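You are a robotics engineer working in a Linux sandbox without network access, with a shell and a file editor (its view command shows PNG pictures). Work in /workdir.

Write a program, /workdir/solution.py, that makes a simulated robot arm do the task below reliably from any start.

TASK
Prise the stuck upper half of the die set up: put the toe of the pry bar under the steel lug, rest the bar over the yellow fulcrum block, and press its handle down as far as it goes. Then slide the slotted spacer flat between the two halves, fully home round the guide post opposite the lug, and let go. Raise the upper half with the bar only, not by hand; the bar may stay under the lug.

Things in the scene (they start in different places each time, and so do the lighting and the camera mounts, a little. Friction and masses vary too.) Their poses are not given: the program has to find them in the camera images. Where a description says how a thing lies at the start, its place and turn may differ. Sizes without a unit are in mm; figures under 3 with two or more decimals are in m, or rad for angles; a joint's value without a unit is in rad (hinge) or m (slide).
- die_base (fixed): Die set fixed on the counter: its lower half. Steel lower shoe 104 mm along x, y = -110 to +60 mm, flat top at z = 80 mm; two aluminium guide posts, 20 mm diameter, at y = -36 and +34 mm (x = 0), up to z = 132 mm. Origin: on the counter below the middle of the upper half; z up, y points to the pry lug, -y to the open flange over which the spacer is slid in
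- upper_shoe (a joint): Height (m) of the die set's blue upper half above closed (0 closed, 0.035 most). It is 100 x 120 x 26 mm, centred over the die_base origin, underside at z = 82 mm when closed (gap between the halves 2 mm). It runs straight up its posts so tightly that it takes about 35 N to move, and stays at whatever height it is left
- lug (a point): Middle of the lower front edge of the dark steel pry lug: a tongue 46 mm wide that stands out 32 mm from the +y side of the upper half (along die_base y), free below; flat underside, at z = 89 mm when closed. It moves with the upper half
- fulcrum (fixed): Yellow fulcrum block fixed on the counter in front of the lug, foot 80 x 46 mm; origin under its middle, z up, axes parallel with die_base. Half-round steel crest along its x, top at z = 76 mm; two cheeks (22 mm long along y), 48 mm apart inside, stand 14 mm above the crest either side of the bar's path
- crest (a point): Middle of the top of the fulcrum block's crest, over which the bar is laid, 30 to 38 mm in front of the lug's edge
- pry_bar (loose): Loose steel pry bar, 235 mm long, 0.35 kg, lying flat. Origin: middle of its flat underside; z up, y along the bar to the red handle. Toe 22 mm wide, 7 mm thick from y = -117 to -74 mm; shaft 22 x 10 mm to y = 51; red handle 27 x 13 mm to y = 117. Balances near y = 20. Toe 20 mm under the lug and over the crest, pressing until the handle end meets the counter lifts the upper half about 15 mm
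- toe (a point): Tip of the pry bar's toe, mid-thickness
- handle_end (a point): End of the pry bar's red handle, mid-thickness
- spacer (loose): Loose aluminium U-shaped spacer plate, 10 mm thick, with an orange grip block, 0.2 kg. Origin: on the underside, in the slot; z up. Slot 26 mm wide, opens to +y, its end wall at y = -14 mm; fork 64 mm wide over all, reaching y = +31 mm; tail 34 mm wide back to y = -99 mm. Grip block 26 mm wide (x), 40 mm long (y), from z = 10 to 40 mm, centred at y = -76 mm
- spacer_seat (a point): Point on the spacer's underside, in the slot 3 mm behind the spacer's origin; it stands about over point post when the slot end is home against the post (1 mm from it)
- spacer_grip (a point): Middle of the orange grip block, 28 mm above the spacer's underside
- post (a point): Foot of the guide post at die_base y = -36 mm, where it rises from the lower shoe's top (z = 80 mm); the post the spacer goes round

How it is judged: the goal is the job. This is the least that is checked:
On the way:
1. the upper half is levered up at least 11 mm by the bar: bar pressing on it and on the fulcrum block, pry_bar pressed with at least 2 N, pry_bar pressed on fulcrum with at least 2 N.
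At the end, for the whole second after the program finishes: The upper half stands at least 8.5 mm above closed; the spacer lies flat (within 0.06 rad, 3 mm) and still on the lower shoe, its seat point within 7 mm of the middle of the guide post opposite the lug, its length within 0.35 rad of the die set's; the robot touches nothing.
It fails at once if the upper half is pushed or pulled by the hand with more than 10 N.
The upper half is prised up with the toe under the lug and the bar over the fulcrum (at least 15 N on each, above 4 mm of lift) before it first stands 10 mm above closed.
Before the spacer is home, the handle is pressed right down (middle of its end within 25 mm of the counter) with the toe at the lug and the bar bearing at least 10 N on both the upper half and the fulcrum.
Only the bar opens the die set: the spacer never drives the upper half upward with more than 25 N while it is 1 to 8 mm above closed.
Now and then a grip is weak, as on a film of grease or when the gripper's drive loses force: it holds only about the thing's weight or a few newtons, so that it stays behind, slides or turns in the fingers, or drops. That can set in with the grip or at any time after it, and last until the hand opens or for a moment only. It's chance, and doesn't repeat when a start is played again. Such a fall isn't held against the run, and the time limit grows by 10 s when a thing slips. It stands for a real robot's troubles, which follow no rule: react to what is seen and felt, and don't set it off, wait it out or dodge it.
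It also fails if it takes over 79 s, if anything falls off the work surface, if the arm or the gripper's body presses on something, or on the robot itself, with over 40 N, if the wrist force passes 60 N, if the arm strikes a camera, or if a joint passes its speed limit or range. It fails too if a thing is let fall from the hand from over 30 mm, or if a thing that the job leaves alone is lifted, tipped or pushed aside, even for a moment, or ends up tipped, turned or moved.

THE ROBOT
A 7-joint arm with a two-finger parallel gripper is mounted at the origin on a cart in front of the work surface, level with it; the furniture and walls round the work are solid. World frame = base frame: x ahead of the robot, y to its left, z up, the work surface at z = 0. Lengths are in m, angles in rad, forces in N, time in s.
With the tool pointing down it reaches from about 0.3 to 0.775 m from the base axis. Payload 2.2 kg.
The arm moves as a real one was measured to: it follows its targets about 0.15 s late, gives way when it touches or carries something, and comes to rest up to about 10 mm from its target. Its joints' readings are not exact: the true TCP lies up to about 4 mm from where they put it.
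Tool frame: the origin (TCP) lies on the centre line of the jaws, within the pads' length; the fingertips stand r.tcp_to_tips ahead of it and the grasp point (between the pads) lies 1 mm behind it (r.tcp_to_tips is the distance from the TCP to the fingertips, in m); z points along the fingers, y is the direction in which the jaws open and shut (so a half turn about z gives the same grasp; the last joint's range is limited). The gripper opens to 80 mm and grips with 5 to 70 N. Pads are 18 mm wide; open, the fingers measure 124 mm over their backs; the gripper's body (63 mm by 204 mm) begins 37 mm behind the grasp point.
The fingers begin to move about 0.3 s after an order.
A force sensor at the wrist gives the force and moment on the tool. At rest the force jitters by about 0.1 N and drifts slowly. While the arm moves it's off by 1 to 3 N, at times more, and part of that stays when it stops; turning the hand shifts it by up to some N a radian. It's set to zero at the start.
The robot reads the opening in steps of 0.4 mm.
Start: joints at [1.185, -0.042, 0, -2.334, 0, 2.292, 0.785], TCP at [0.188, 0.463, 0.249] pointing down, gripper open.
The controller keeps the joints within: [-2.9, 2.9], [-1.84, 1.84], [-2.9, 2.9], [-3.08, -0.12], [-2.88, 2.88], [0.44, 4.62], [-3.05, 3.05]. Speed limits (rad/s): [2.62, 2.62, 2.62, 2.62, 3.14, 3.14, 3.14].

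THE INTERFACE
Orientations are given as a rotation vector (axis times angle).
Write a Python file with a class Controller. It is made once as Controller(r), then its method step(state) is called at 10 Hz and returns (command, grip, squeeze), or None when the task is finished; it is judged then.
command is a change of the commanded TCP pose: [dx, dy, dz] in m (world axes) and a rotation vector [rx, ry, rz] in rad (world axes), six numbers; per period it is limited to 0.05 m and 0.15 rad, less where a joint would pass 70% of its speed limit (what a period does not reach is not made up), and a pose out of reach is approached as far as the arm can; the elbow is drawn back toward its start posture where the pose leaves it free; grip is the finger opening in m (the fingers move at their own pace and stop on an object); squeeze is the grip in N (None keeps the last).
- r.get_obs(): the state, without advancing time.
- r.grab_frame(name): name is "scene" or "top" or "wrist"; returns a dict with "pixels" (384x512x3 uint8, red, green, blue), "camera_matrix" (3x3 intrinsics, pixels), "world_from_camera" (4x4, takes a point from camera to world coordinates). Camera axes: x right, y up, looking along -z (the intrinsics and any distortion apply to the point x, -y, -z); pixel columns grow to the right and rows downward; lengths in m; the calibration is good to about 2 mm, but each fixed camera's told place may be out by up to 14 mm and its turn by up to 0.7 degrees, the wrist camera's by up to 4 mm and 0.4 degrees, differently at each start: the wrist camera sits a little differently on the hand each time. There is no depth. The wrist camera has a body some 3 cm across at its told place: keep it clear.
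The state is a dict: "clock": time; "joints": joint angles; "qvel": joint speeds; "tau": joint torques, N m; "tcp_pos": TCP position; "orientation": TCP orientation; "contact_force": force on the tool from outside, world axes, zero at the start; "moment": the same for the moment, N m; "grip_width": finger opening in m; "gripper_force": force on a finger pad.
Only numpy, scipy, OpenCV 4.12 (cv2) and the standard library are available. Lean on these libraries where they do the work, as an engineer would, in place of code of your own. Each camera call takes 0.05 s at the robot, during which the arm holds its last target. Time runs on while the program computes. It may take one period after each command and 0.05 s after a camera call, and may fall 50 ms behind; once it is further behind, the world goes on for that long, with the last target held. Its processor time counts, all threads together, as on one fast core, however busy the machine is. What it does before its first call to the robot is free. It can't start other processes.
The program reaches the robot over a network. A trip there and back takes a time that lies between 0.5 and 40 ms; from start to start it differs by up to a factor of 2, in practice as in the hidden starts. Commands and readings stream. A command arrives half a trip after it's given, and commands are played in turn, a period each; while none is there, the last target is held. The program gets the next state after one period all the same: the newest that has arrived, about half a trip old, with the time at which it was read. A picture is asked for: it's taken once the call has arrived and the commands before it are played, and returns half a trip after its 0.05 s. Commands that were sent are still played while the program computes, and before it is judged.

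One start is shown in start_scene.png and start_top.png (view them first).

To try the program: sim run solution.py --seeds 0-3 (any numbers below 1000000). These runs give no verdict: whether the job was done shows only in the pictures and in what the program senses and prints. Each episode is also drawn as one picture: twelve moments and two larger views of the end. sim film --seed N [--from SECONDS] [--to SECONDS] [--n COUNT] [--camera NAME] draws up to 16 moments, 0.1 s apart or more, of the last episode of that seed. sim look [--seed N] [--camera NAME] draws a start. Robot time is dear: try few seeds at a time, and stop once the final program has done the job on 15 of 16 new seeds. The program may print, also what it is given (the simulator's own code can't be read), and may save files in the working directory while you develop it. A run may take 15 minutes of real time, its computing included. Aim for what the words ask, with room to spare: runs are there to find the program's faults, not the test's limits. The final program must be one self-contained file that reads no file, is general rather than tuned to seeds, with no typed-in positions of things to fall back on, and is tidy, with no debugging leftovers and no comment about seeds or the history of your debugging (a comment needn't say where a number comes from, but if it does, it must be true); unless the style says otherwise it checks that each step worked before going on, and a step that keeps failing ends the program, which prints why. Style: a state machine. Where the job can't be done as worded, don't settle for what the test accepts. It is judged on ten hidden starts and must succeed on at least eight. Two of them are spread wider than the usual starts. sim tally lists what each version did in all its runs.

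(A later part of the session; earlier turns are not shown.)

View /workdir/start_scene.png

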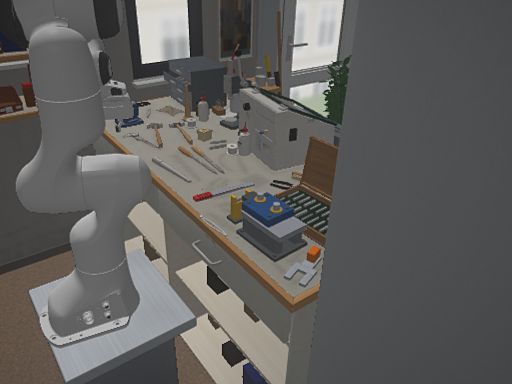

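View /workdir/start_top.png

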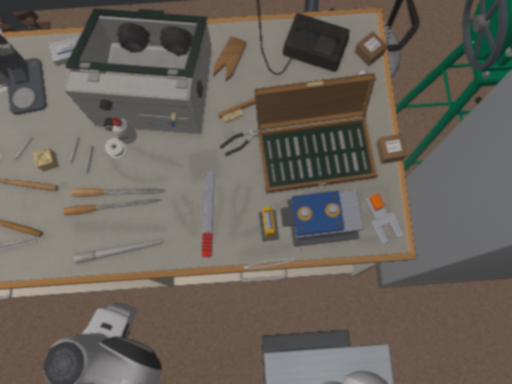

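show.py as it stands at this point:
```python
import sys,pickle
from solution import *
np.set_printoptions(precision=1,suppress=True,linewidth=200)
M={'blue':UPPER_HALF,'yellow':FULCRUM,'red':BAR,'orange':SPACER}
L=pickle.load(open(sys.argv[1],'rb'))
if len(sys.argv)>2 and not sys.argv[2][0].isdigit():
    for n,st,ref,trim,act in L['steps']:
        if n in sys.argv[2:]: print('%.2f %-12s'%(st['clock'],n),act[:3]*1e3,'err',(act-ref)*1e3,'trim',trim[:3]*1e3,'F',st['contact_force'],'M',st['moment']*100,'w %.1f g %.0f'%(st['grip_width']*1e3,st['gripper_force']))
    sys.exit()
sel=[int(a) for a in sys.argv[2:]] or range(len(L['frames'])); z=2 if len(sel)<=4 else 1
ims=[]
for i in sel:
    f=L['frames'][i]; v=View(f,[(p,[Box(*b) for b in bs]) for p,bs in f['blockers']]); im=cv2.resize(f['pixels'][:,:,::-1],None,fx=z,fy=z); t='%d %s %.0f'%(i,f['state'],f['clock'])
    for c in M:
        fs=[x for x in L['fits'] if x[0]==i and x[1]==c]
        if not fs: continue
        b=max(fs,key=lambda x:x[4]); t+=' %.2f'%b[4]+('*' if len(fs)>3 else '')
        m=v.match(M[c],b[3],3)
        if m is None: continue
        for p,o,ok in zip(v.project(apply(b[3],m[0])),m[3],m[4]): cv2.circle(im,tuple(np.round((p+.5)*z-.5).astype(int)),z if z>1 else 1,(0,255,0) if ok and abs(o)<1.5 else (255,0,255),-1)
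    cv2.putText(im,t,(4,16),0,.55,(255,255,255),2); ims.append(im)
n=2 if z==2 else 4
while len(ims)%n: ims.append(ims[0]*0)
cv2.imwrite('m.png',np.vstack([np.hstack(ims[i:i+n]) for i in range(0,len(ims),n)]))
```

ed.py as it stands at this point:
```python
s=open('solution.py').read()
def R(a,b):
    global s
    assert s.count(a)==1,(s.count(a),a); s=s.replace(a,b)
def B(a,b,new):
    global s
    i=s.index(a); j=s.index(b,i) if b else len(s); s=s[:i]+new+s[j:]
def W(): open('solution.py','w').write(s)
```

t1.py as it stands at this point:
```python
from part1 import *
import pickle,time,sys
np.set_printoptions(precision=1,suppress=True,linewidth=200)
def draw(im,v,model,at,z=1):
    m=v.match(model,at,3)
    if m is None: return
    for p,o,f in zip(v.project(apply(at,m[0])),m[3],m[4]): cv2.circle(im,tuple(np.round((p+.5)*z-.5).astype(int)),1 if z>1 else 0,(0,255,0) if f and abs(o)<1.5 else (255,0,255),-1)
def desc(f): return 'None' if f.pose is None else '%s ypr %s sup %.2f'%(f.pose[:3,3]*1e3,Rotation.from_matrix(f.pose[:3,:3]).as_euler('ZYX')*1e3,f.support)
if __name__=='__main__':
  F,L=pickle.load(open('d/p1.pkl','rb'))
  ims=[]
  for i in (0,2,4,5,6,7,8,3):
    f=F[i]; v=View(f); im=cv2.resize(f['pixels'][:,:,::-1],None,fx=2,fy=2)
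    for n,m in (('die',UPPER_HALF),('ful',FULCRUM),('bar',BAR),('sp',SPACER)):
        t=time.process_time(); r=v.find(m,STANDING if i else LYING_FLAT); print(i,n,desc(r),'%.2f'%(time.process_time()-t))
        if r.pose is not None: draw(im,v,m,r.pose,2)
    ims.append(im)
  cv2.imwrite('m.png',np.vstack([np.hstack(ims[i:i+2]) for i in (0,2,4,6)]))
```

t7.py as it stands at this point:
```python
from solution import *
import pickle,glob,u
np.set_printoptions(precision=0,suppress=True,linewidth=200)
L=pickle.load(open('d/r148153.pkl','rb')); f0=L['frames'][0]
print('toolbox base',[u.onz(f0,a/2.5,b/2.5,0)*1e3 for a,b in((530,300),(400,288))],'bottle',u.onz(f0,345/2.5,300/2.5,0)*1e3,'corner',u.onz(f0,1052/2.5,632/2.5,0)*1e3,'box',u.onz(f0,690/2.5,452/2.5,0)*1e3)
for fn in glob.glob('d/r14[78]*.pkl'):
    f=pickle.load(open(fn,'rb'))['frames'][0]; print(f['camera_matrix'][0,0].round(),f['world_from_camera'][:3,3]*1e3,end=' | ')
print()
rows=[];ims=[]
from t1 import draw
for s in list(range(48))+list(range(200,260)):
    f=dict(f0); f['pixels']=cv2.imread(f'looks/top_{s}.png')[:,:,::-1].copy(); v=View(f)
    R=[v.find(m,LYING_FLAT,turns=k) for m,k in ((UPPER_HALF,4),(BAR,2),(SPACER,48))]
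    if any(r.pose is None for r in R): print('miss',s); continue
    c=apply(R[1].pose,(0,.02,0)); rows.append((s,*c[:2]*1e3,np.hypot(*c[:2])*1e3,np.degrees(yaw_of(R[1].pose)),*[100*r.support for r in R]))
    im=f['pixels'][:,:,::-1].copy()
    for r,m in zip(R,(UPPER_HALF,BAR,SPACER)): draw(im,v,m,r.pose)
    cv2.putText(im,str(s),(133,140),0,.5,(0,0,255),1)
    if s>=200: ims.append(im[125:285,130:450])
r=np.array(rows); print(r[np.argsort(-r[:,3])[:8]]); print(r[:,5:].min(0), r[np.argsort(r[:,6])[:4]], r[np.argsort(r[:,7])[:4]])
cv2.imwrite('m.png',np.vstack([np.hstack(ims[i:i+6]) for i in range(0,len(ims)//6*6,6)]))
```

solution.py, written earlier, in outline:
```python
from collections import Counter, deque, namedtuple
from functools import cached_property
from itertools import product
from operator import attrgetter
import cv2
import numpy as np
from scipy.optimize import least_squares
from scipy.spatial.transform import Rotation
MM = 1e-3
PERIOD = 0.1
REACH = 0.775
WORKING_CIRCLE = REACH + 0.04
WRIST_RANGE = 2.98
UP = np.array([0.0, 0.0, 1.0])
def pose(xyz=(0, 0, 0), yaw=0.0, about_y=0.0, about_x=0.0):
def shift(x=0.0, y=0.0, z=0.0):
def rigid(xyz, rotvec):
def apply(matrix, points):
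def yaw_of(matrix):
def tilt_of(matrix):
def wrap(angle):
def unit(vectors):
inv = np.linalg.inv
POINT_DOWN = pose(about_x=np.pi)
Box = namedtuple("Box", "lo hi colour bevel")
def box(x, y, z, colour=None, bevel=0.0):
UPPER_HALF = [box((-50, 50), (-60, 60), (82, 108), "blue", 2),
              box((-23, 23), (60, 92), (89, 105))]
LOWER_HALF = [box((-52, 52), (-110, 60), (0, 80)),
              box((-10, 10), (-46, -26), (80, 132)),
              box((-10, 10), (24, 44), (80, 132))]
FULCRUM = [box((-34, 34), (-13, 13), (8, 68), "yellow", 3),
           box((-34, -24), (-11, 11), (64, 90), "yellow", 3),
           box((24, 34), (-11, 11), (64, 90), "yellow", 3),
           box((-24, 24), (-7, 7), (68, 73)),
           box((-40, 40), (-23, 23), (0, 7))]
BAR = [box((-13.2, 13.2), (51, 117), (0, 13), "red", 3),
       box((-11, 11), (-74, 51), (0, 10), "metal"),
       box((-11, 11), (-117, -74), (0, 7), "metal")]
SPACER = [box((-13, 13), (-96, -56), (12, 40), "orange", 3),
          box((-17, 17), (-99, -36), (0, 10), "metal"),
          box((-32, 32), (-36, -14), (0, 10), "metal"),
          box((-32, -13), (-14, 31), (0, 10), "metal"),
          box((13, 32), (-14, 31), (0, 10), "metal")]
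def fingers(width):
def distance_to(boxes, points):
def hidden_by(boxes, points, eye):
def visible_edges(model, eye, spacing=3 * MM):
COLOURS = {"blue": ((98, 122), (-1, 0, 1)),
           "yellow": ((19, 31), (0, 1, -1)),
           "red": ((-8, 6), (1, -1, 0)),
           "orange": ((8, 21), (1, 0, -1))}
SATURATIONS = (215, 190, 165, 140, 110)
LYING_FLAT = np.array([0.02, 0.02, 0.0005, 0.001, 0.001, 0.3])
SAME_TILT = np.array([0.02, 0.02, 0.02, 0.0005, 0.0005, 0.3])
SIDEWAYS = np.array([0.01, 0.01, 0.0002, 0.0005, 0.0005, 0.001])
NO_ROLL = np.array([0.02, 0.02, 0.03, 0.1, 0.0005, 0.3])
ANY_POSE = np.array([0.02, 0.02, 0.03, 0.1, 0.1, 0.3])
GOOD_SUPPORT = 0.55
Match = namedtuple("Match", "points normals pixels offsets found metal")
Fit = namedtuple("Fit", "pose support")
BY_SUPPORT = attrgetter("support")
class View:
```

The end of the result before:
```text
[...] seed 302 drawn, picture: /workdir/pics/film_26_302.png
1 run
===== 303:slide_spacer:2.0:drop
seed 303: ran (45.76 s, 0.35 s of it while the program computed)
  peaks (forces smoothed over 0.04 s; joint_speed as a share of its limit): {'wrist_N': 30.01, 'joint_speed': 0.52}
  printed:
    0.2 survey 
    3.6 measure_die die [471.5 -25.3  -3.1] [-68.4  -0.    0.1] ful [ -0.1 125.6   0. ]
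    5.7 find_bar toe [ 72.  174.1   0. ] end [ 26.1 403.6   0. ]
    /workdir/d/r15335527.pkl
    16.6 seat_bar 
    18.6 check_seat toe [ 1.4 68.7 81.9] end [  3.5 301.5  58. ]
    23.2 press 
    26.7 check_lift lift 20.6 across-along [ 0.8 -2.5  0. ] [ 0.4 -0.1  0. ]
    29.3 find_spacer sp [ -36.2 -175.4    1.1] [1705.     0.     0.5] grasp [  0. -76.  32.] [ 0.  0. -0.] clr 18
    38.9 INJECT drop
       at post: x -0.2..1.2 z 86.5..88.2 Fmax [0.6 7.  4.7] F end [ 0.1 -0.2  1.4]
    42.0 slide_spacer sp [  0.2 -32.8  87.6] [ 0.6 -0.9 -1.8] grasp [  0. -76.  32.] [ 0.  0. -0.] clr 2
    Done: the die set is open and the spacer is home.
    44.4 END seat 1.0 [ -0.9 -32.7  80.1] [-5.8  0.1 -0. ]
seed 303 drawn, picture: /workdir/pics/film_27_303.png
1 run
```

```bash
cd /workdir; python3 show.py d/r15334806.pkl 6 7; cp m.png m1.png; python3 - <<'E'
import pickle
for f in ('15334299','15335529'):
    L=pickle.load(open(f'd/r{f}.pkl','rb')); print([(i,x['state'],round(x['clock'])) for i,x in enumerate(L['frames'])])
E
python3 show.py d/r15334299.pkl 12 13; cp m.png m2.png;  python3 show.py d/r15335529.pkl 7 8; python3 -c "
import cv2,numpy as np; cv2.imwrite('m.png',np.vstack([cv2.imread(x) for x in('m1.png','m2.png','m.png')]))"; python3 show.py d/r15335529.pkl seat_bar | cut -c1-150 | sed -n '38,85p'
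```

View /workdir/m.png

```text
[(0, 'survey', 0), (1, 'measure_die', 3), (2, 'find_bar', 5), (3, 'find_bar', 14), (4, 'grip_bar', 18), (5, 'carry_bar', 19), (6, 'carry_bar', 21), (7, 'check_seat', 28), (8, 'check_lift', 36), (9, 'find_spacer', 38), (10, 'grip_spacer', 42), (11, 'carry_spacer', 43), (12, 'find_spacer', 49), (13, 'find_spacer', 53), (14, 'find_spacer', 55), (15, 'find_spacer', 59), (16, 'find_spacer', 63), (17, 'find_spacer', 65), (18, 'find_spacer', 69), (19, 'find_spacer', 73), (20, 'find_spacer', 74)]
[(0, 'survey', 0), (1, 'measure_die', 4), (2, 'find_bar', 7), (3, 'find_bar', 15), (4, 'grip_bar', 19), (5, 'carry_bar', 20), (6, 'carry_bar', 23), (7, 'find_bar', 30), (8, 'grip_bar', 35), (9, 'carry_bar', 36), (10, 'carry_bar', 38), (11, 'check_seat', 44), (12, 'find_bar', 46), (13, 'grip_bar', 50), (14, 'carry_bar', 51), (15, 'carry_bar', 52), (16, 'check_seat', 59), (17, 'check_lift', 67), (18, 'find_spacer', 69)]
38.16 seat_bar     [491.  364.5  94.7] err [ 3.  14.1  1.2 -3.  58.3  5.2] trim [-2.9  2.6  9.1] F [-0.6 -1.2 -3. ] M [-18.1  -2.5   0.5] w 21.5 g 65
38.26 seat_bar     [491.  358.7  93.7] err [ 3.   8.3  0.2 -2.8 36.5  5.8] trim [-3.7  3.3  9.9] F [ 0.3 -1.  -4. ] M [-21.2  -3.9  -0.2] w 21.5 g 65
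38.36 seat_bar     [489.4 354.7  94.1] err [ 1.4  4.3  0.5 -1.1 16.   5.9] trim [-4.   3.4 10.1] F [ 0.  -0.8 -2.2] M [-30.1  -2.2  -0.6] w 21.5 g 65
38.46 seat_bar     [487.  353.4  95.6] err [-1.   2.9  2.1  1.4  3.7  4.8] trim [-3.7  2.7  9.6] F [ 0.6 -0.9 -3.3] M [-32.8  -0.2   0.2] w 21.5 g 65
38.56 seat_bar     [485.  353.8  97. ] err [-3.   3.4  3.5  3.4 -1.   2.6] trim [-2.9  1.8  8.6] F [-0.4  0.1 -3.2] M [-24.9   3.8   1.1] w 21.5 g 65
38.66 seat_bar     [484.3 353.4  96.8] err [-3.7  3.   3.3  3.6 -2.5  0.7] trim [-1.9  0.9  7.7] F [-0.1  0.3 -3. ] M [-20.8   0.5   0.3] w 21.5 g 65
38.76 seat_bar     [484.8 351.   95.8] err [-3.2  0.6  3.2  2.1 -2.3  0.3] trim [-1.   0.8  7. ] F [-0.3 -0.4 -3.4] M [-27.5   2.4   0.2] w 21.5 g 65
38.86 seat_bar     [486.1 348.3  95.3] err [-1.9 -2.1  4.7 -0.1 -1.9  0.5] trim [-0.4  1.4  6.5] F [-0.1 -0.9 -3.5] M [-32.    1.7  -0.1] w 21.5 g 65
38.96 seat_bar     [487.  347.1  95.3] err [-1.1 -3.3  6.6 -1.5 -1.9  0.4] trim [-0.2  2.3  6. ] F [ 0.2 -0.5 -3.4] M [-32.8  -1.8  -0.5] w 21.5 g 65
39.06 seat_bar     [486.6 347.7  95.3] err [-1.5 -2.7  8.5 -0.6 -2.3  0.7] trim [0.3 3.  5.3] F [-0.2 -0.5 -3. ] M [-29.7  -1.6  -1.5] w 21.5 g 65
39.16 seat_bar     [485.5 349.1  95. ] err [-2.6 -1.3 10.1  1.7 -3.1  1.7] trim [1.  3.4 4.2] F [-0.1  0.5 -3. ] M [-26.9   0.3  -0.4] w 21.5 g 65
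39.26 seat_bar     [484.6 350.   93.1] err [-3.5 -0.4 10.2  3.2 -3.6  2.5] trim [1.9 3.5 3.1] F [ 0.3  0.9 -2.7] M [-24.8   2.4  -0.3] w 21.5 g 65
39.36 seat_bar     [484.5 350.   90. ] err [-3.6 -0.4  9.   2.8 -3.8  1.9] trim [2.9 3.7 2.3] F [ 0.5  0.8 -0.5] M [-28.9   4.5  -1.3] w 21.5 g 65
39.46 seat_bar     [484.9 350.1  88.1] err [-0.2  1.9  0.1  0.2 -0.3  0. ] trim [2.9 3.7 2.3] F [-1.4  1.6  1.8] M [-37.3  35.9 -13.4] w 21.5 g 65
39.56 seat_bar     [485.1 350.3  87.1] err [-0.2  5.9 -0.8  0.3 -0.7  0.5] trim [2.9 3.6 2.6] F [-1.8  1.5  1. ] M [-36.2  41.4 -18.4] w 21.5 g 65
39.66 seat_bar     [485.1 350.4  86.9] err [-0.5  9.8 -0.8  0.6 -1.3  0.7] trim [2.8 3.5 2.9] F [-1.7  0.6  1.4] M [-52.5  41.3 -18.1] w 21.5 g 65
39.76 seat_bar     [485.3 350.2  87. ] err [-0.6 13.4 -0.6  0.5 -1.9  0.6] trim [2.7 3.1 3.2] F [-1.7  1.7  0.8] M [-36.   43.6 -16.2] w 21.5 g 65
39.86 seat_bar     [486.5 349.   87.5] err [ 0.2 16.   0.  -1.6 -3.  -0.1] trim [2.4 2.  3.3] F [-1.3  1.7  1. ] M [-23.5  26.5 -10. ] w 21.5 g 65
39.96 seat_bar     [488.3 345.5  87.6] err [ 1.8 16.4  0.3 -2.8 -3.3 -0.5] trim [1.6 0.9 3.3] F [-0.7  2.2  0.8] M [-18.7  14.   -5.3] w 21.5 g 65
40.06 seat_bar     [489.8 339.9  87. ] err [ 2.9 14.6 -0.2 -2.  -2.7 -0.6] trim [0.5 0.2 3.5] F [-0.9  1.9  0.1] M [-16.3   7.   -3.2] w 21.5 g 65
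40.16 seat_bar     [490.3 333.8  86.4] err [ 3.1 12.3 -0.7  0.1 -1.7 -0.7] trim [-0.7  0.2  3.8] F [0.5 1.7 0.9] M [-17.6   0.8  -2.1] w 21.5 g 65
40.26 seat_bar     [489.6 328.7  86.2] err [ 2.2  9.1 -0.8  2.5 -0.7 -1.1] trim [-1.5  0.5  4.1] F [0.  1.2 0.7] M [-20.1  -6.5   1.3] w 21.5 g 65
40.36 seat_bar     [488.2 325.1  86.2] err [  0.9   5.5   0.8   3.9 -16.9  -1.5] trim [-1.9  0.8  4.4] F [ 0.4  1.5 -0.2] M [-22.8  -9.3   2.3] w 21.5
40.46 seat_bar     [486.9 322.6  86.3] err [ -0.4   3.    3.9   3.8 -50.6  -1.4] trim [-1.8  0.7  4.6] F [ 0.3  1.2 -1.2] M [-25.7  -7.6   2.5] w 21.5
40.56 seat_bar     [486.2 321.7  86.2] err [ -1.2   2.2   6.8   3.4 -83.9  -0.7] trim [-1.5  0.2  4.9] F [ 0.7  0.8 -1.6] M [-33.5 -16.6   6.7] w 21.5
40.66 seat_bar     [486.2 321.7  86.1] err [  -1.2    2.2    9.8    4.6 -117.2   -1.3] trim [-1.2 -0.4  4.7] F [-0.2  1.  -1.5] M [-20.9   2.8  -1.2] 
40.76 seat_bar     [485.9 321.1  85.6] err [  -1.4    1.5   12.3    8.2 -139.5   -6.3] trim [-1.2 -0.4  4.7] F [-0.   0.5 -2.6] M [-19.7  -2.5   1.1] 
40.86 seat_bar     [484.  318.9  83.3] err [  -3.4   -0.6   13.    10.  -145.    -8.2] trim [-1.2 -0.4  4.7] F [-0.3  0.1 -2.6] M [-21.   -2.1   0.6] 
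40.96 seat_bar     [481.9 318.1  80.3] err [  -5.5   -1.5   11.5   11.9 -128.8   -9.6] trim [-1.2 -0.4  4.7] F [ 0.1 -0.3 -1.9] M [-32.7  -9.5   6. ] 
41.06 seat_bar     [481.  318.6  77.8] err [ -6.4  -1.    9.   13.9 -97.6 -10.3] trim [ 0.6 -0.1  3.7] F [ 1.3 -0.6 -1.1] M [-28.4  -6.5   4.9] w 21.5
41.16 seat_bar     [480.9 318.8  75.5] err [ -6.5  -0.7   6.7  13.6 -69.8  -9.9] trim [2.4 0.1 2.4] F [ 0.2 -0.5 -2.4] M [-32.9   2.8   2.5] w 21.5 g 
41.26 seat_bar     [481.7 318.7  73.6] err [ -5.6  -0.8   4.8   7.8 -47.9  -6. ] trim [4.  0.3 1.1] F [-2.2 -0.2 -0.5] M [-21.5  36.  -10.4] w 21.5 g 
41.36 seat_bar     [484.4 319.1  72.1] err [ -3.   -0.5   3.3  -1.4 -32.   -0.5] trim [4.8 0.4 0.2] F [-2.1 -0.4 -0. ] M [-22.1  36.8 -15.2] w 21.5 g 
41.46 seat_bar     [486.9 319.4  70.6] err [ -0.4  -0.2   1.9  -7.2 -21.7   2.8] trim [ 4.9  0.5 -0.3] F [-2.  -0.2  1.4] M [-32.5  47.  -22.3] w 21.5
41.56 seat_bar     [488.  319.5  69.7] err [  0.6  -0.1   1.   -8.3 -12.9   4. ] trim [ 4.8  0.5 -0.6] F [-2.3 -0.6  1.2] M [-40.2  47.  -23.2] w 21.5
41.66 seat_bar     [487.7 319.5  69.4] err [ 0.3 -0.1  0.7 -4.9 -5.7  2.6] trim [ 4.7  0.5 -0.8] F [-2.  -0.9  0.7] M [-40.9  35.4 -16.4] w 21.5 g 65
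41.76 seat_bar     [487.5 319.9  69.4] err [ 0.2  0.3  0.7  0.3 -2.   0.4] trim [ 4.6  0.4 -1. ] F [ 0.3  0.  -0.4] M [14.1  0.5  1.3] w 25.3 g 0
41.86 seat_bar     [487.7 320.2  69.7] err [ 0.3  0.6  0.9  2.2 -1.4 -0.7] trim [ 4.5  0.3 -1.2] F [ 0.1 -0.5 -0.1] M [14.1 -0.4  1.6] w 34.8 g 0
41.96 seat_bar     [488.  319.9  69.7] err [ 0.6  0.3  1.   1.8 -1.3 -1. ] trim [ 4.4  0.2 -1.5] F [-0.1 -0.6  0.1] M [12.7  1.3  0.6] w 44.6 g 0
42.06 seat_bar     [488.2 319.5  69.7] err [ 0.8 -0.   1.   1.1 -1.  -1.2] trim [ 4.1  0.2 -1.8] F [-0.1 -0.3  0.2] M [13.2  0.2  1.4] w 54.4 g 0
42.16 seat_bar     [488.2 319.4  69.6] err [ 0.9 -0.2  0.8  1.  -0.8 -1.1] trim [ 3.9  0.3 -2. ] F [-0.2 -0.4  0.2] M [13.9  0.9  0.3] w 59.3 g 0
42.26 seat_bar     [488.1 319.3  69.3] err [ 0.8 -0.3  0.6  1.  -0.5 -0.8] trim [ 3.7  0.3 -2.2] F [-0.  -0.3  0.5] M [14.3  0.7  1.1] w 60.1 g 0
52.38 seat_bar     [487.8 383.7 106.8] err [-0.9  3.4  2.7 -0.4  6.5 -2.2] trim [3.4 3.7 1.4] F [-0.1  0.5 -3. ] M [-1.5  3.   0.6] w 21.5 g 65
52.55 seat_bar     [488.6 382.1 105.8] err [ 0.   8.3  3.4 -2.3 27.5 -1. ] trim [3.4 4.1 1.2] F [ 0.4 -0.7 -3.3] M [-4.   0.1 -0.1] w 21.5 g 65
52.65 seat_bar     [488.8 381.3 104.9] err [ 0.4 13.9  4.2 -1.9 47.8  0.7] trim [3.4 4.7 1.2] F [ 0.1 -0.2 -3.4] M [1.4 2.8 0.8] w 21.5 g 65
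52.75 seat_bar     [489.7 379.  103.4] err [ 1.5 18.1  4.6 -1.3 62.7  4.3] trim [3.1 5.2 1.5] F [ 0.3  0.3 -3.2] M [2.7 1.8 0.9] w 21.5 g 65
52.85 seat_bar     [491.3 374.4 100.5] err [ 3.1 20.   3.4 -1.  68.9  6.5] trim [2.4 5.4 2.1] F [ 0.2 -0.1 -3.4] M [-2.4 -0.7 -0.2] w 21.5 g 65
52.95 seat_bar     [492.6 368.7  96.4] err [ 4.5 17.5  0.2 -1.2 60.5  7.7] trim [1.2 5.4 3.4] F [-0.1  0.5 -3. ] M [-10.5  -2.   -0.2] w 21.5 g 65
```

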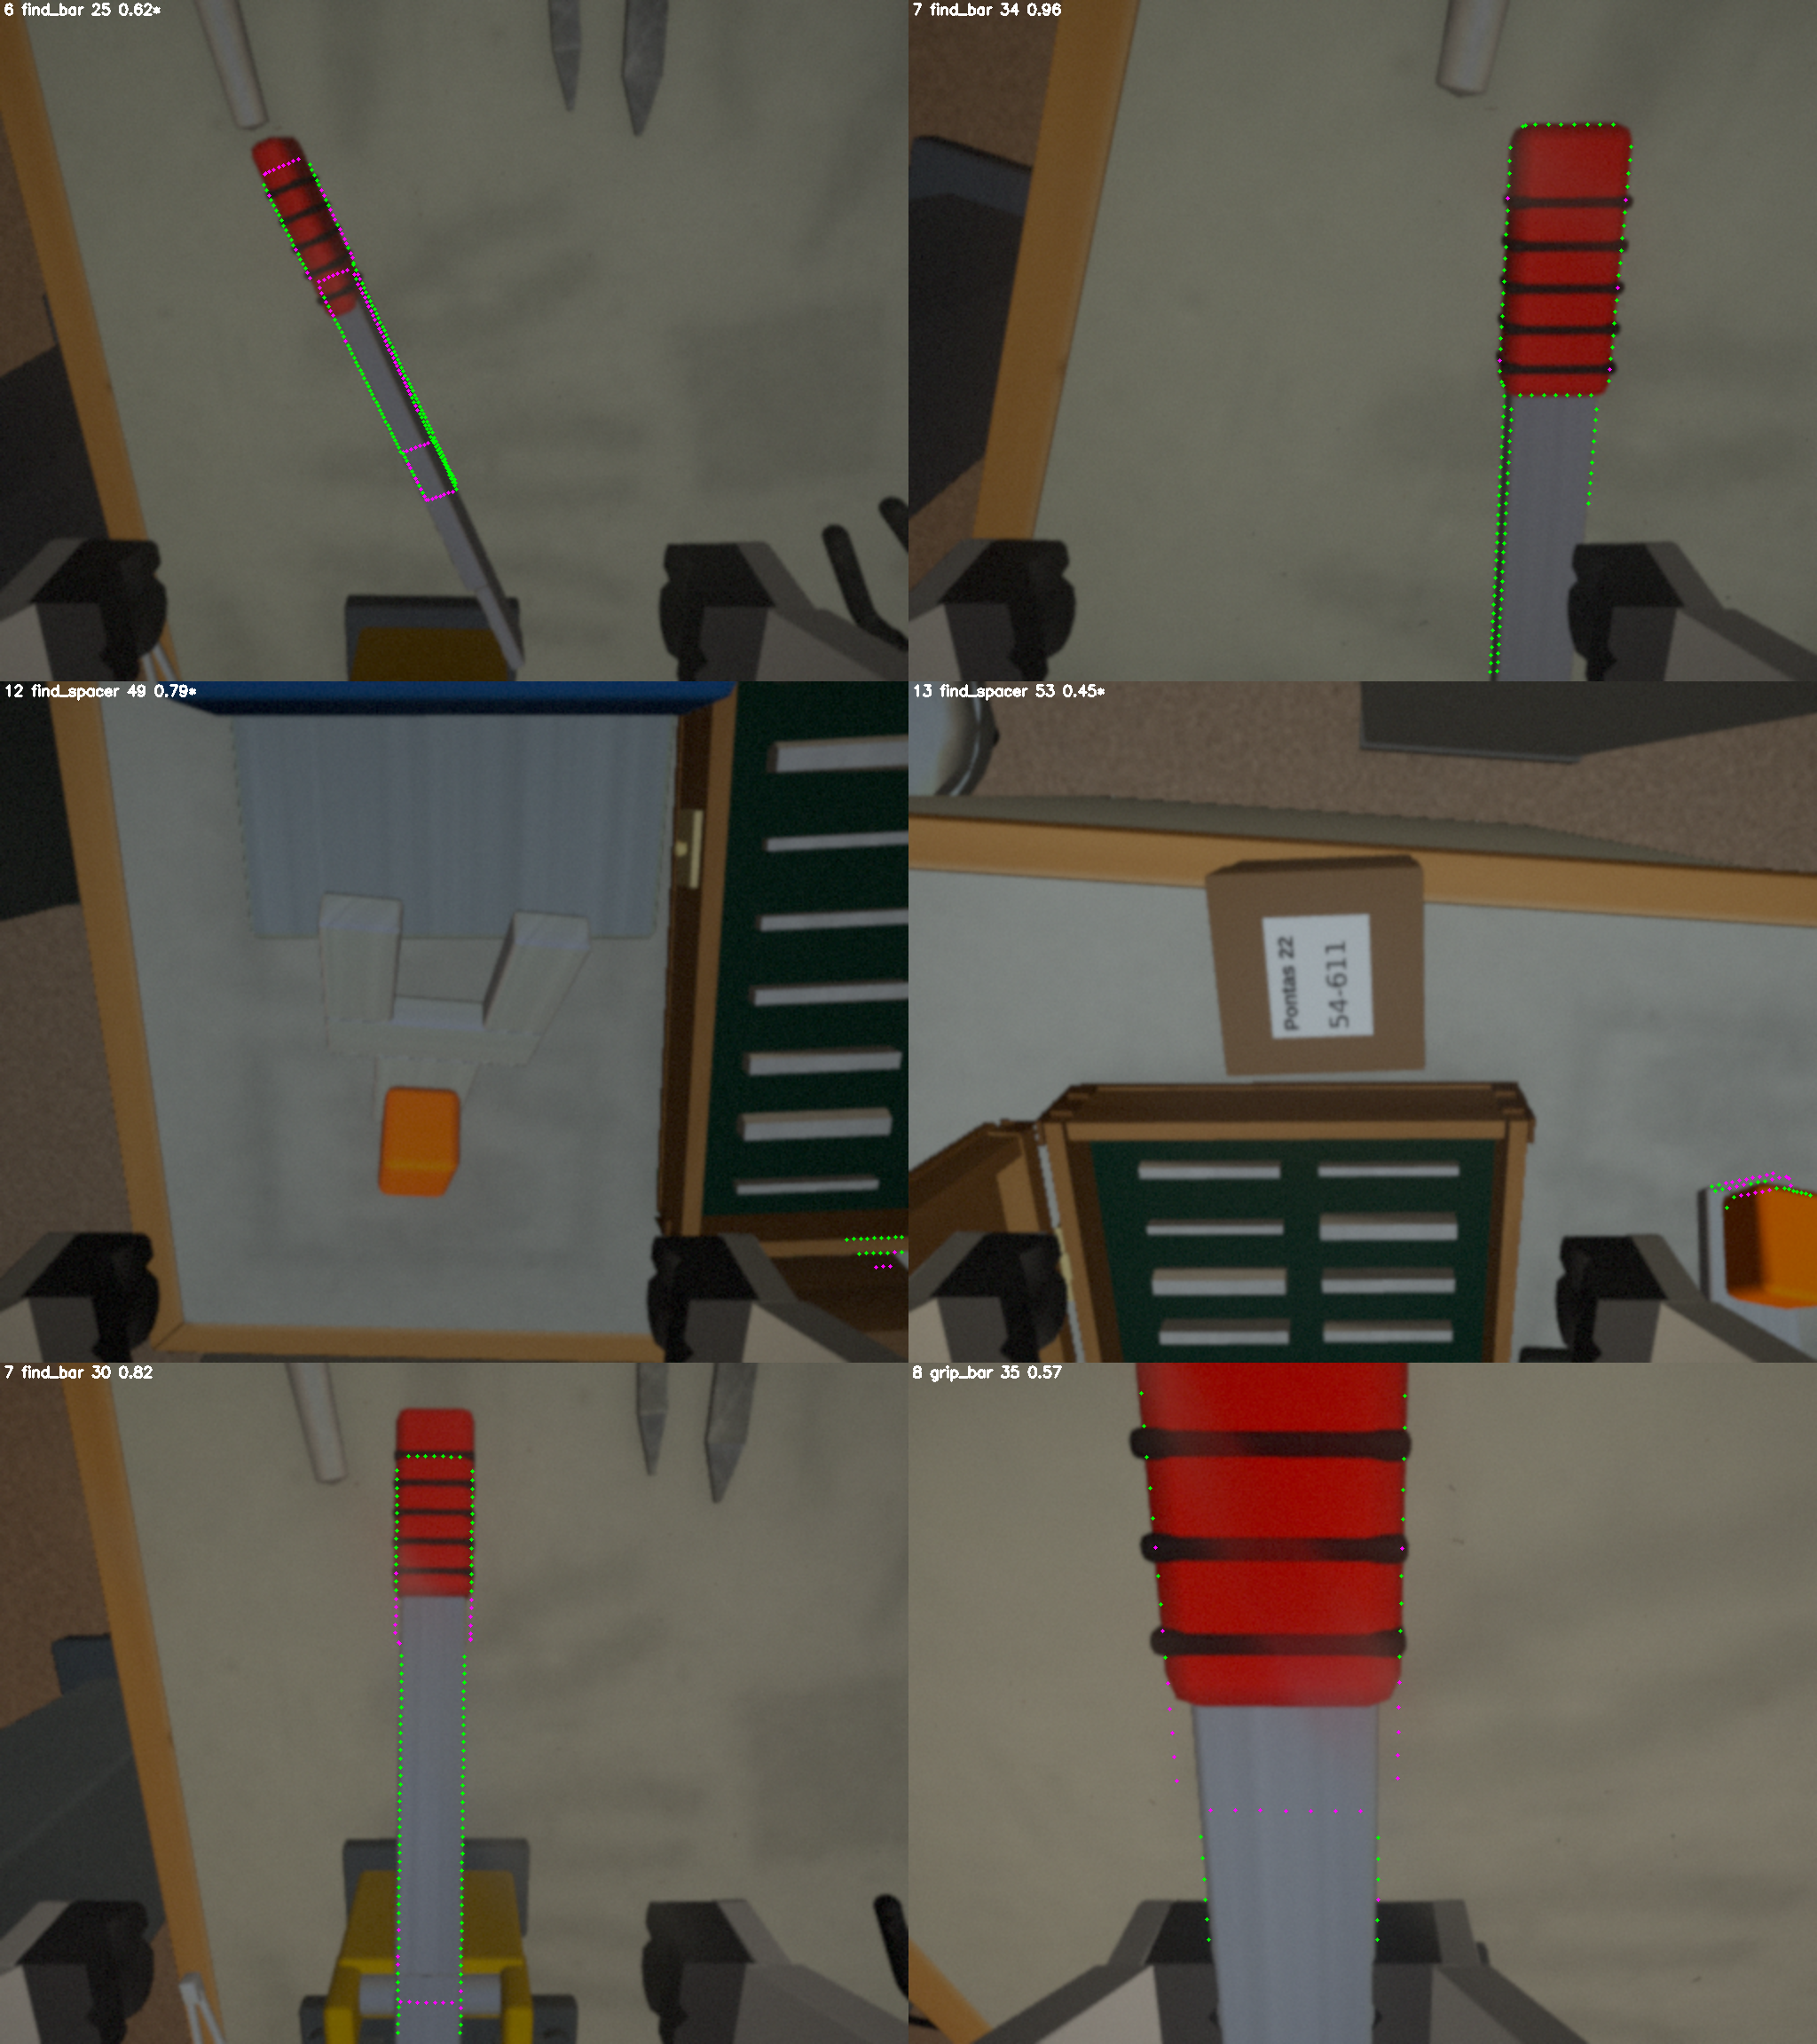

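```bash
cd /workdir; python3 - <<'E'
from ed import *
R('''                if cv2.contourArea(contour) < 30:
''','''                cut_off = contour.min() == 0 or np.any(contour[:, 0] >= np.array(mask.shape[::-1]) - 1)
                if cut_off or cv2.contourArea(contour) < 30:
''')
R('''height."""
        first, last''','''height, most vivid first."""
        first, last''')
R("ratio.min() > 0.6","ratio.min() > 0.45")
R("        return np.mean(matched.found & (np.abs(matched.offsets) <= tolerance))","        return np.sum(matched.found & (np.abs(matched.offsets) <= tolerance)) / max(len(matched.found), 60)")
B("    def find(","    def tint_at",'''    def find(self, model, freedom, stances=(np.eye(4),), turns=2, accept=lambda at: True):
        """Find a part by its coloured box, trying each stance at several yaws."""
        key = model[0]
        pixels = self.matrix[0, 0] / self.eye[2] * 4 * MM
        reaches = [max(least, round(k * pixels)) for least, k in ((5, 2), (4, 1.2), (3, 0.7), (3, 0.4))]
        best = NO_FIT
        for stance in stances:
            anchor = apply(stance, (key.lo + key.hi) / 2)
            for centre, direction in self.patches(key, anchor[2])[:4]:
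                guesses = [pose(centre, direction - np.pi / 2 + 2 * np.pi * k / turns) @ shift(*-anchor) @ stance
                           for k in range(turns)]
                guesses.sort(key=lambda guess: -self.support(model, guess, max(2.0, pixels)))
                for guess in guesses[:5]:
                    fit = self.fit(model, guess, freedom, reaches)
                    if fit.support > best.support and accept(fit.pose):
                        best = fit
                    if best.support > SURE_SUPPORT:
                        return best
        return best

''')
R('BY_SUPPORT =','NO_FIT = Fit(None, 0.0)\nBY_SUPPORT =')
R("GOOD_SUPPORT = 0.55","GOOD_SUPPORT, SURE_SUPPORT = 0.55, 0.87")
B("        fit = view.fit(part.model, part.pose, part.freedom)","        if fit.support < GOOD_SUPPORT:\n            return False",'''        def plausible(at):
            lowest = min(apply(at, [b.lo, b.hi])[:, 2].min() for b in part.model) - self.die[2, 3]
            return view.shows(part.model[0], at) and -0.02 < lowest < 0.11

        fit = view.fit(part.model, part.pose, part.freedom)
        if not plausible(fit.pose):
            fit = NO_FIT
        if fit.support < part.convincing:
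            fit = max(fit, view.find(part.model, part.freedom, part.stances, part.turns, plausible), key=BY_SUPPORT)
''')
R('''False if it is not in it."""
''','''False if it is not in it."""
''')
B("# The ways a loose part comes","# ----------------------------------------------------------------------- state",'''class Part:
    """How a loose part is looked for, and what is known about it."""

    def __init__(self, name, model, freedom, stances, turns, convincing):
        self.name, self.model, self.freedom = name, model, freedom
        self.stances = stances        # the ways in which it can come to rest
        self.turns = turns            # how many yaws to try for each
        self.convincing = convincing  # support at which no other pose need be tried
        self.pose = None              # where it was last seen or left
        self.grasp = None             # the planned tool pose in its frame
        self.in_hand = None           # its pose in the tool frame
        self.free_spot = None         # the tool pose that took it from the counter


# On the counter, on the fulcrum, leaning on the fulcrum, on either side.
BAR_STANCES = (np.eye(4), bar_on_crest(0.057, 0.11), bar_on_crest(0.045, 0.4),
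               pose((0, 0, 0.013), about_y=np.pi / 2), pose((0, 0, 0.013), about_y=-np.pi / 2))
# On the counter, on the flange, leaning on the flange with its tail on the counter.
SPACER_STANCES = (np.eye(4), shift(z=FLANGE_TOP), pose(about_x=0.8) @ shift(y=0.099))


''')
R("BAR_STANCES, turns=2)","BAR_STANCES, turns=2, convincing=0.93)")
R("SPACER_STANCES, turns=48)","SPACER_STANCES, turns=48, convincing=0.75)")
R("        if part is self.bar:\n            self.rest","        if part is self.bar and tilt_of(fit.pose) < 0.7:\n            self.rest")
R("        if fit.pose is not None:\n            part.pose","        if fit.support > 0.7:\n            part.pose")
R('''        if self.bar_is_seated():
            return "press"
''','''        if abs(bar.pose[2, 0]) > 0.7:
            raise Setback("the bar lies on its side", "tip_bar")
        if self.bar_is_seated():
            return "press"
''')
R('''    def let_go(self):''','''    def tip_bar(self):
        """Push a bar that lies on its side over, with the closed fingertips at its handle."""
        arm, bar = self.arm, self.bar
        handle, up_side = apply(bar.pose, (0, PRESS_POINT, HANDLE_THICKNESS / 2)), bar.pose[:3, 2]
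        heading = np.arctan2(-up_side[1], -up_side[0])
        lane = pose((*handle[:2], self.die[2, 3] + 0.019 + self.robot.tcp_to_tips), heading)
        start, end = max(([lane @ pose((x, 0, 0), k * np.pi / 2) @ POINT_DOWN for x in (-0.03, 0.012)]
                          for k in (0, 2, 1, 3)), key=lambda tools: min(0.02, *map(self.room_for, tools)))
        bar.pose = pose((*bar.pose[:2, 3], self.die[2, 3]), np.arctan2(-bar.pose[0, 1], bar.pose[1, 1]))
        arm.opening = 0.0
        yield from arm.move(shift(z=0.09) @ start)
        yield from arm.move(start, 0.1)
        yield from arm.settle(2 * MM, 5)
        yield from arm.feel(end, 0.08, 12.0)
        yield from arm.settle()
        arm.opening = 0.0
        yield from arm.rise_to(0.1)
        arm.opening = 0.08
        return "find_bar"

    def let_go(self):''')
R("        yield from arm.settle()\n        arm.opening = 0.0\n","        yield from arm.settle()\n")
R('''            return (room - 2 * cramped_at_post - 0.12 * outreach - 0.015 * abs(lean) - 0.15 * abs(y)
                    + 2 * MM * (side == "along"))''','''            slant = tilt_of(self.spacer.pose @ tool @ POINT_DOWN)
            return (room - 2 * cramped_at_post - 0.12 * outreach - 0.015 * abs(lean) - 0.15 * abs(y)
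                    - 0.1 * max(slant - 0.36, 0) + 2 * MM * (side == "along"))''')
R("for lean in (0, 0.2, -0.2, 0.35, -0.35)]","for lean in (0, 0.2, -0.2, 0.35, -0.35, -0.45)]")
W()
E
cat > t8.py <<'E'
from solution import *
import pickle,time
from t1 import draw
np.set_printoptions(precision=1,suppress=True,linewidth=200)
class R: tcp_to_tips=.008
ims=[]
for fn,i,die,lift,n in (('15334806',6,((.4966,.0477,-.0014),-.0742),0,'bar'),('15335529',7,((.4815,.1121,-.0026),-.0213),0,'bar'),('15334299',12,((.4991,.0578,-.0026),.0156),.021,'sp')):
    L=pickle.load(open(f'd/r{fn}.pkl','rb')); f=L['frames'][i]; v=View(f,[(p,[Box(*b) for b in bs]) for p,bs in f['blockers']])
    c=Controller.__new__(Controller); c.robot=R; c.die=pose(*die); c.fulcrum=c.die@shift(y=.1285); c.lift=lift
    c.bar=Part("bar", BAR, NO_ROLL, BAR_STANCES, 2,.93); c.spacer=Part("spacer", SPACER, ANY_POSE, SPACER_STANCES,48,.75)
    p=c.bar if n=='bar' else c.spacer; p.pose=[x for x in L['fits'] if x[0]==i][0][2]
    t=time.process_time(); ok=c.see(p,v); T=inv(c.die)@p.pose
    print(ok,'%.2f s'%(time.process_time()-t),v.support(p.model,p.pose),T[:3,3]*1e3,Rotation.from_matrix(T[:3,:3]).as_euler('ZXY')*1e3)
    if n=='sp': s,g=c.spacer_grasp(); print(s,coordinates(g,0)*1e3,coordinates(p.pose@g,0)*1e3,c.clearance(p.pose@g),c.clearance(c.die@SPACER_HOME@g,BODY))
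    im=cv2.resize(f['pixels'][:,:,::-1],None,fx=2,fy=2); draw(im,v,p.model,p.pose,2); ims.append(im[:,200:824])
cv2.imwrite('m.png',np.hstack(ims))
E
python3 t8.py; cp m.png m1.png; python3 t7.py | tail -12
```

View /workdir/m1.png

```text
True 0.84 s 0.9 [ -7.8 257.4  20. ] [  427.6  -119.3 -1569.7]
True 0.06 s 0.9102564102564102 [  2.  210.1  40.9] [ -13.8 -406.1    0. ]
True 1.16 s 0.8381742738589212 [  -2.8 -121.3   69. ] [-196.2  758.3  130.6]
along [   0.   -84.    32.  1570.8  450.    -0. ] [ 487.4 -145.8   31.7 1449.7 -311.1   99.5] 0.05827387277614619 0.009059226765232811
 [228.  679.2 261.4 727.7 -10.2  98.1  95.   76.7]
 [232.  654.6 315.7 726.8 -15.3  96.4  96.2  86.5]
 [ 21.  622.5 373.5 725.9 -14.3  95.5  96.6  74.3]
 [ 24.  644.8 332.3 725.4   2.2  98.1  89.1  88.1]
 [226.  647.5 324.  724.  -10.7  92.   92.   82.5]]
[85.7 30.  69. ] [[ 38.  569.  258.  624.8 -54.1  98.1  30.   85.8]
 [ 22.  602.3 276.5 662.7 -44.8  87.7  42.6  86.2]
 [ 25.  664.1 318.7 736.6  16.3  96.1  43.3  87.3]
 [219.  527.6 379.8 650.1  88.   93.5  45.1  80.7]] [[ 223.   569.1  257.5  624.7 -132.8   92.9   91.7   69. ]
 [ 257.   533.4  298.7  611.3   51.1   92.    90.7   73.2]
 [  21.   622.5  373.5  725.9  -14.3   95.5   96.6   74.3]
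 [  11.   484.6  341.7  593.    73.7   98.1   97.5   76. ]]
```

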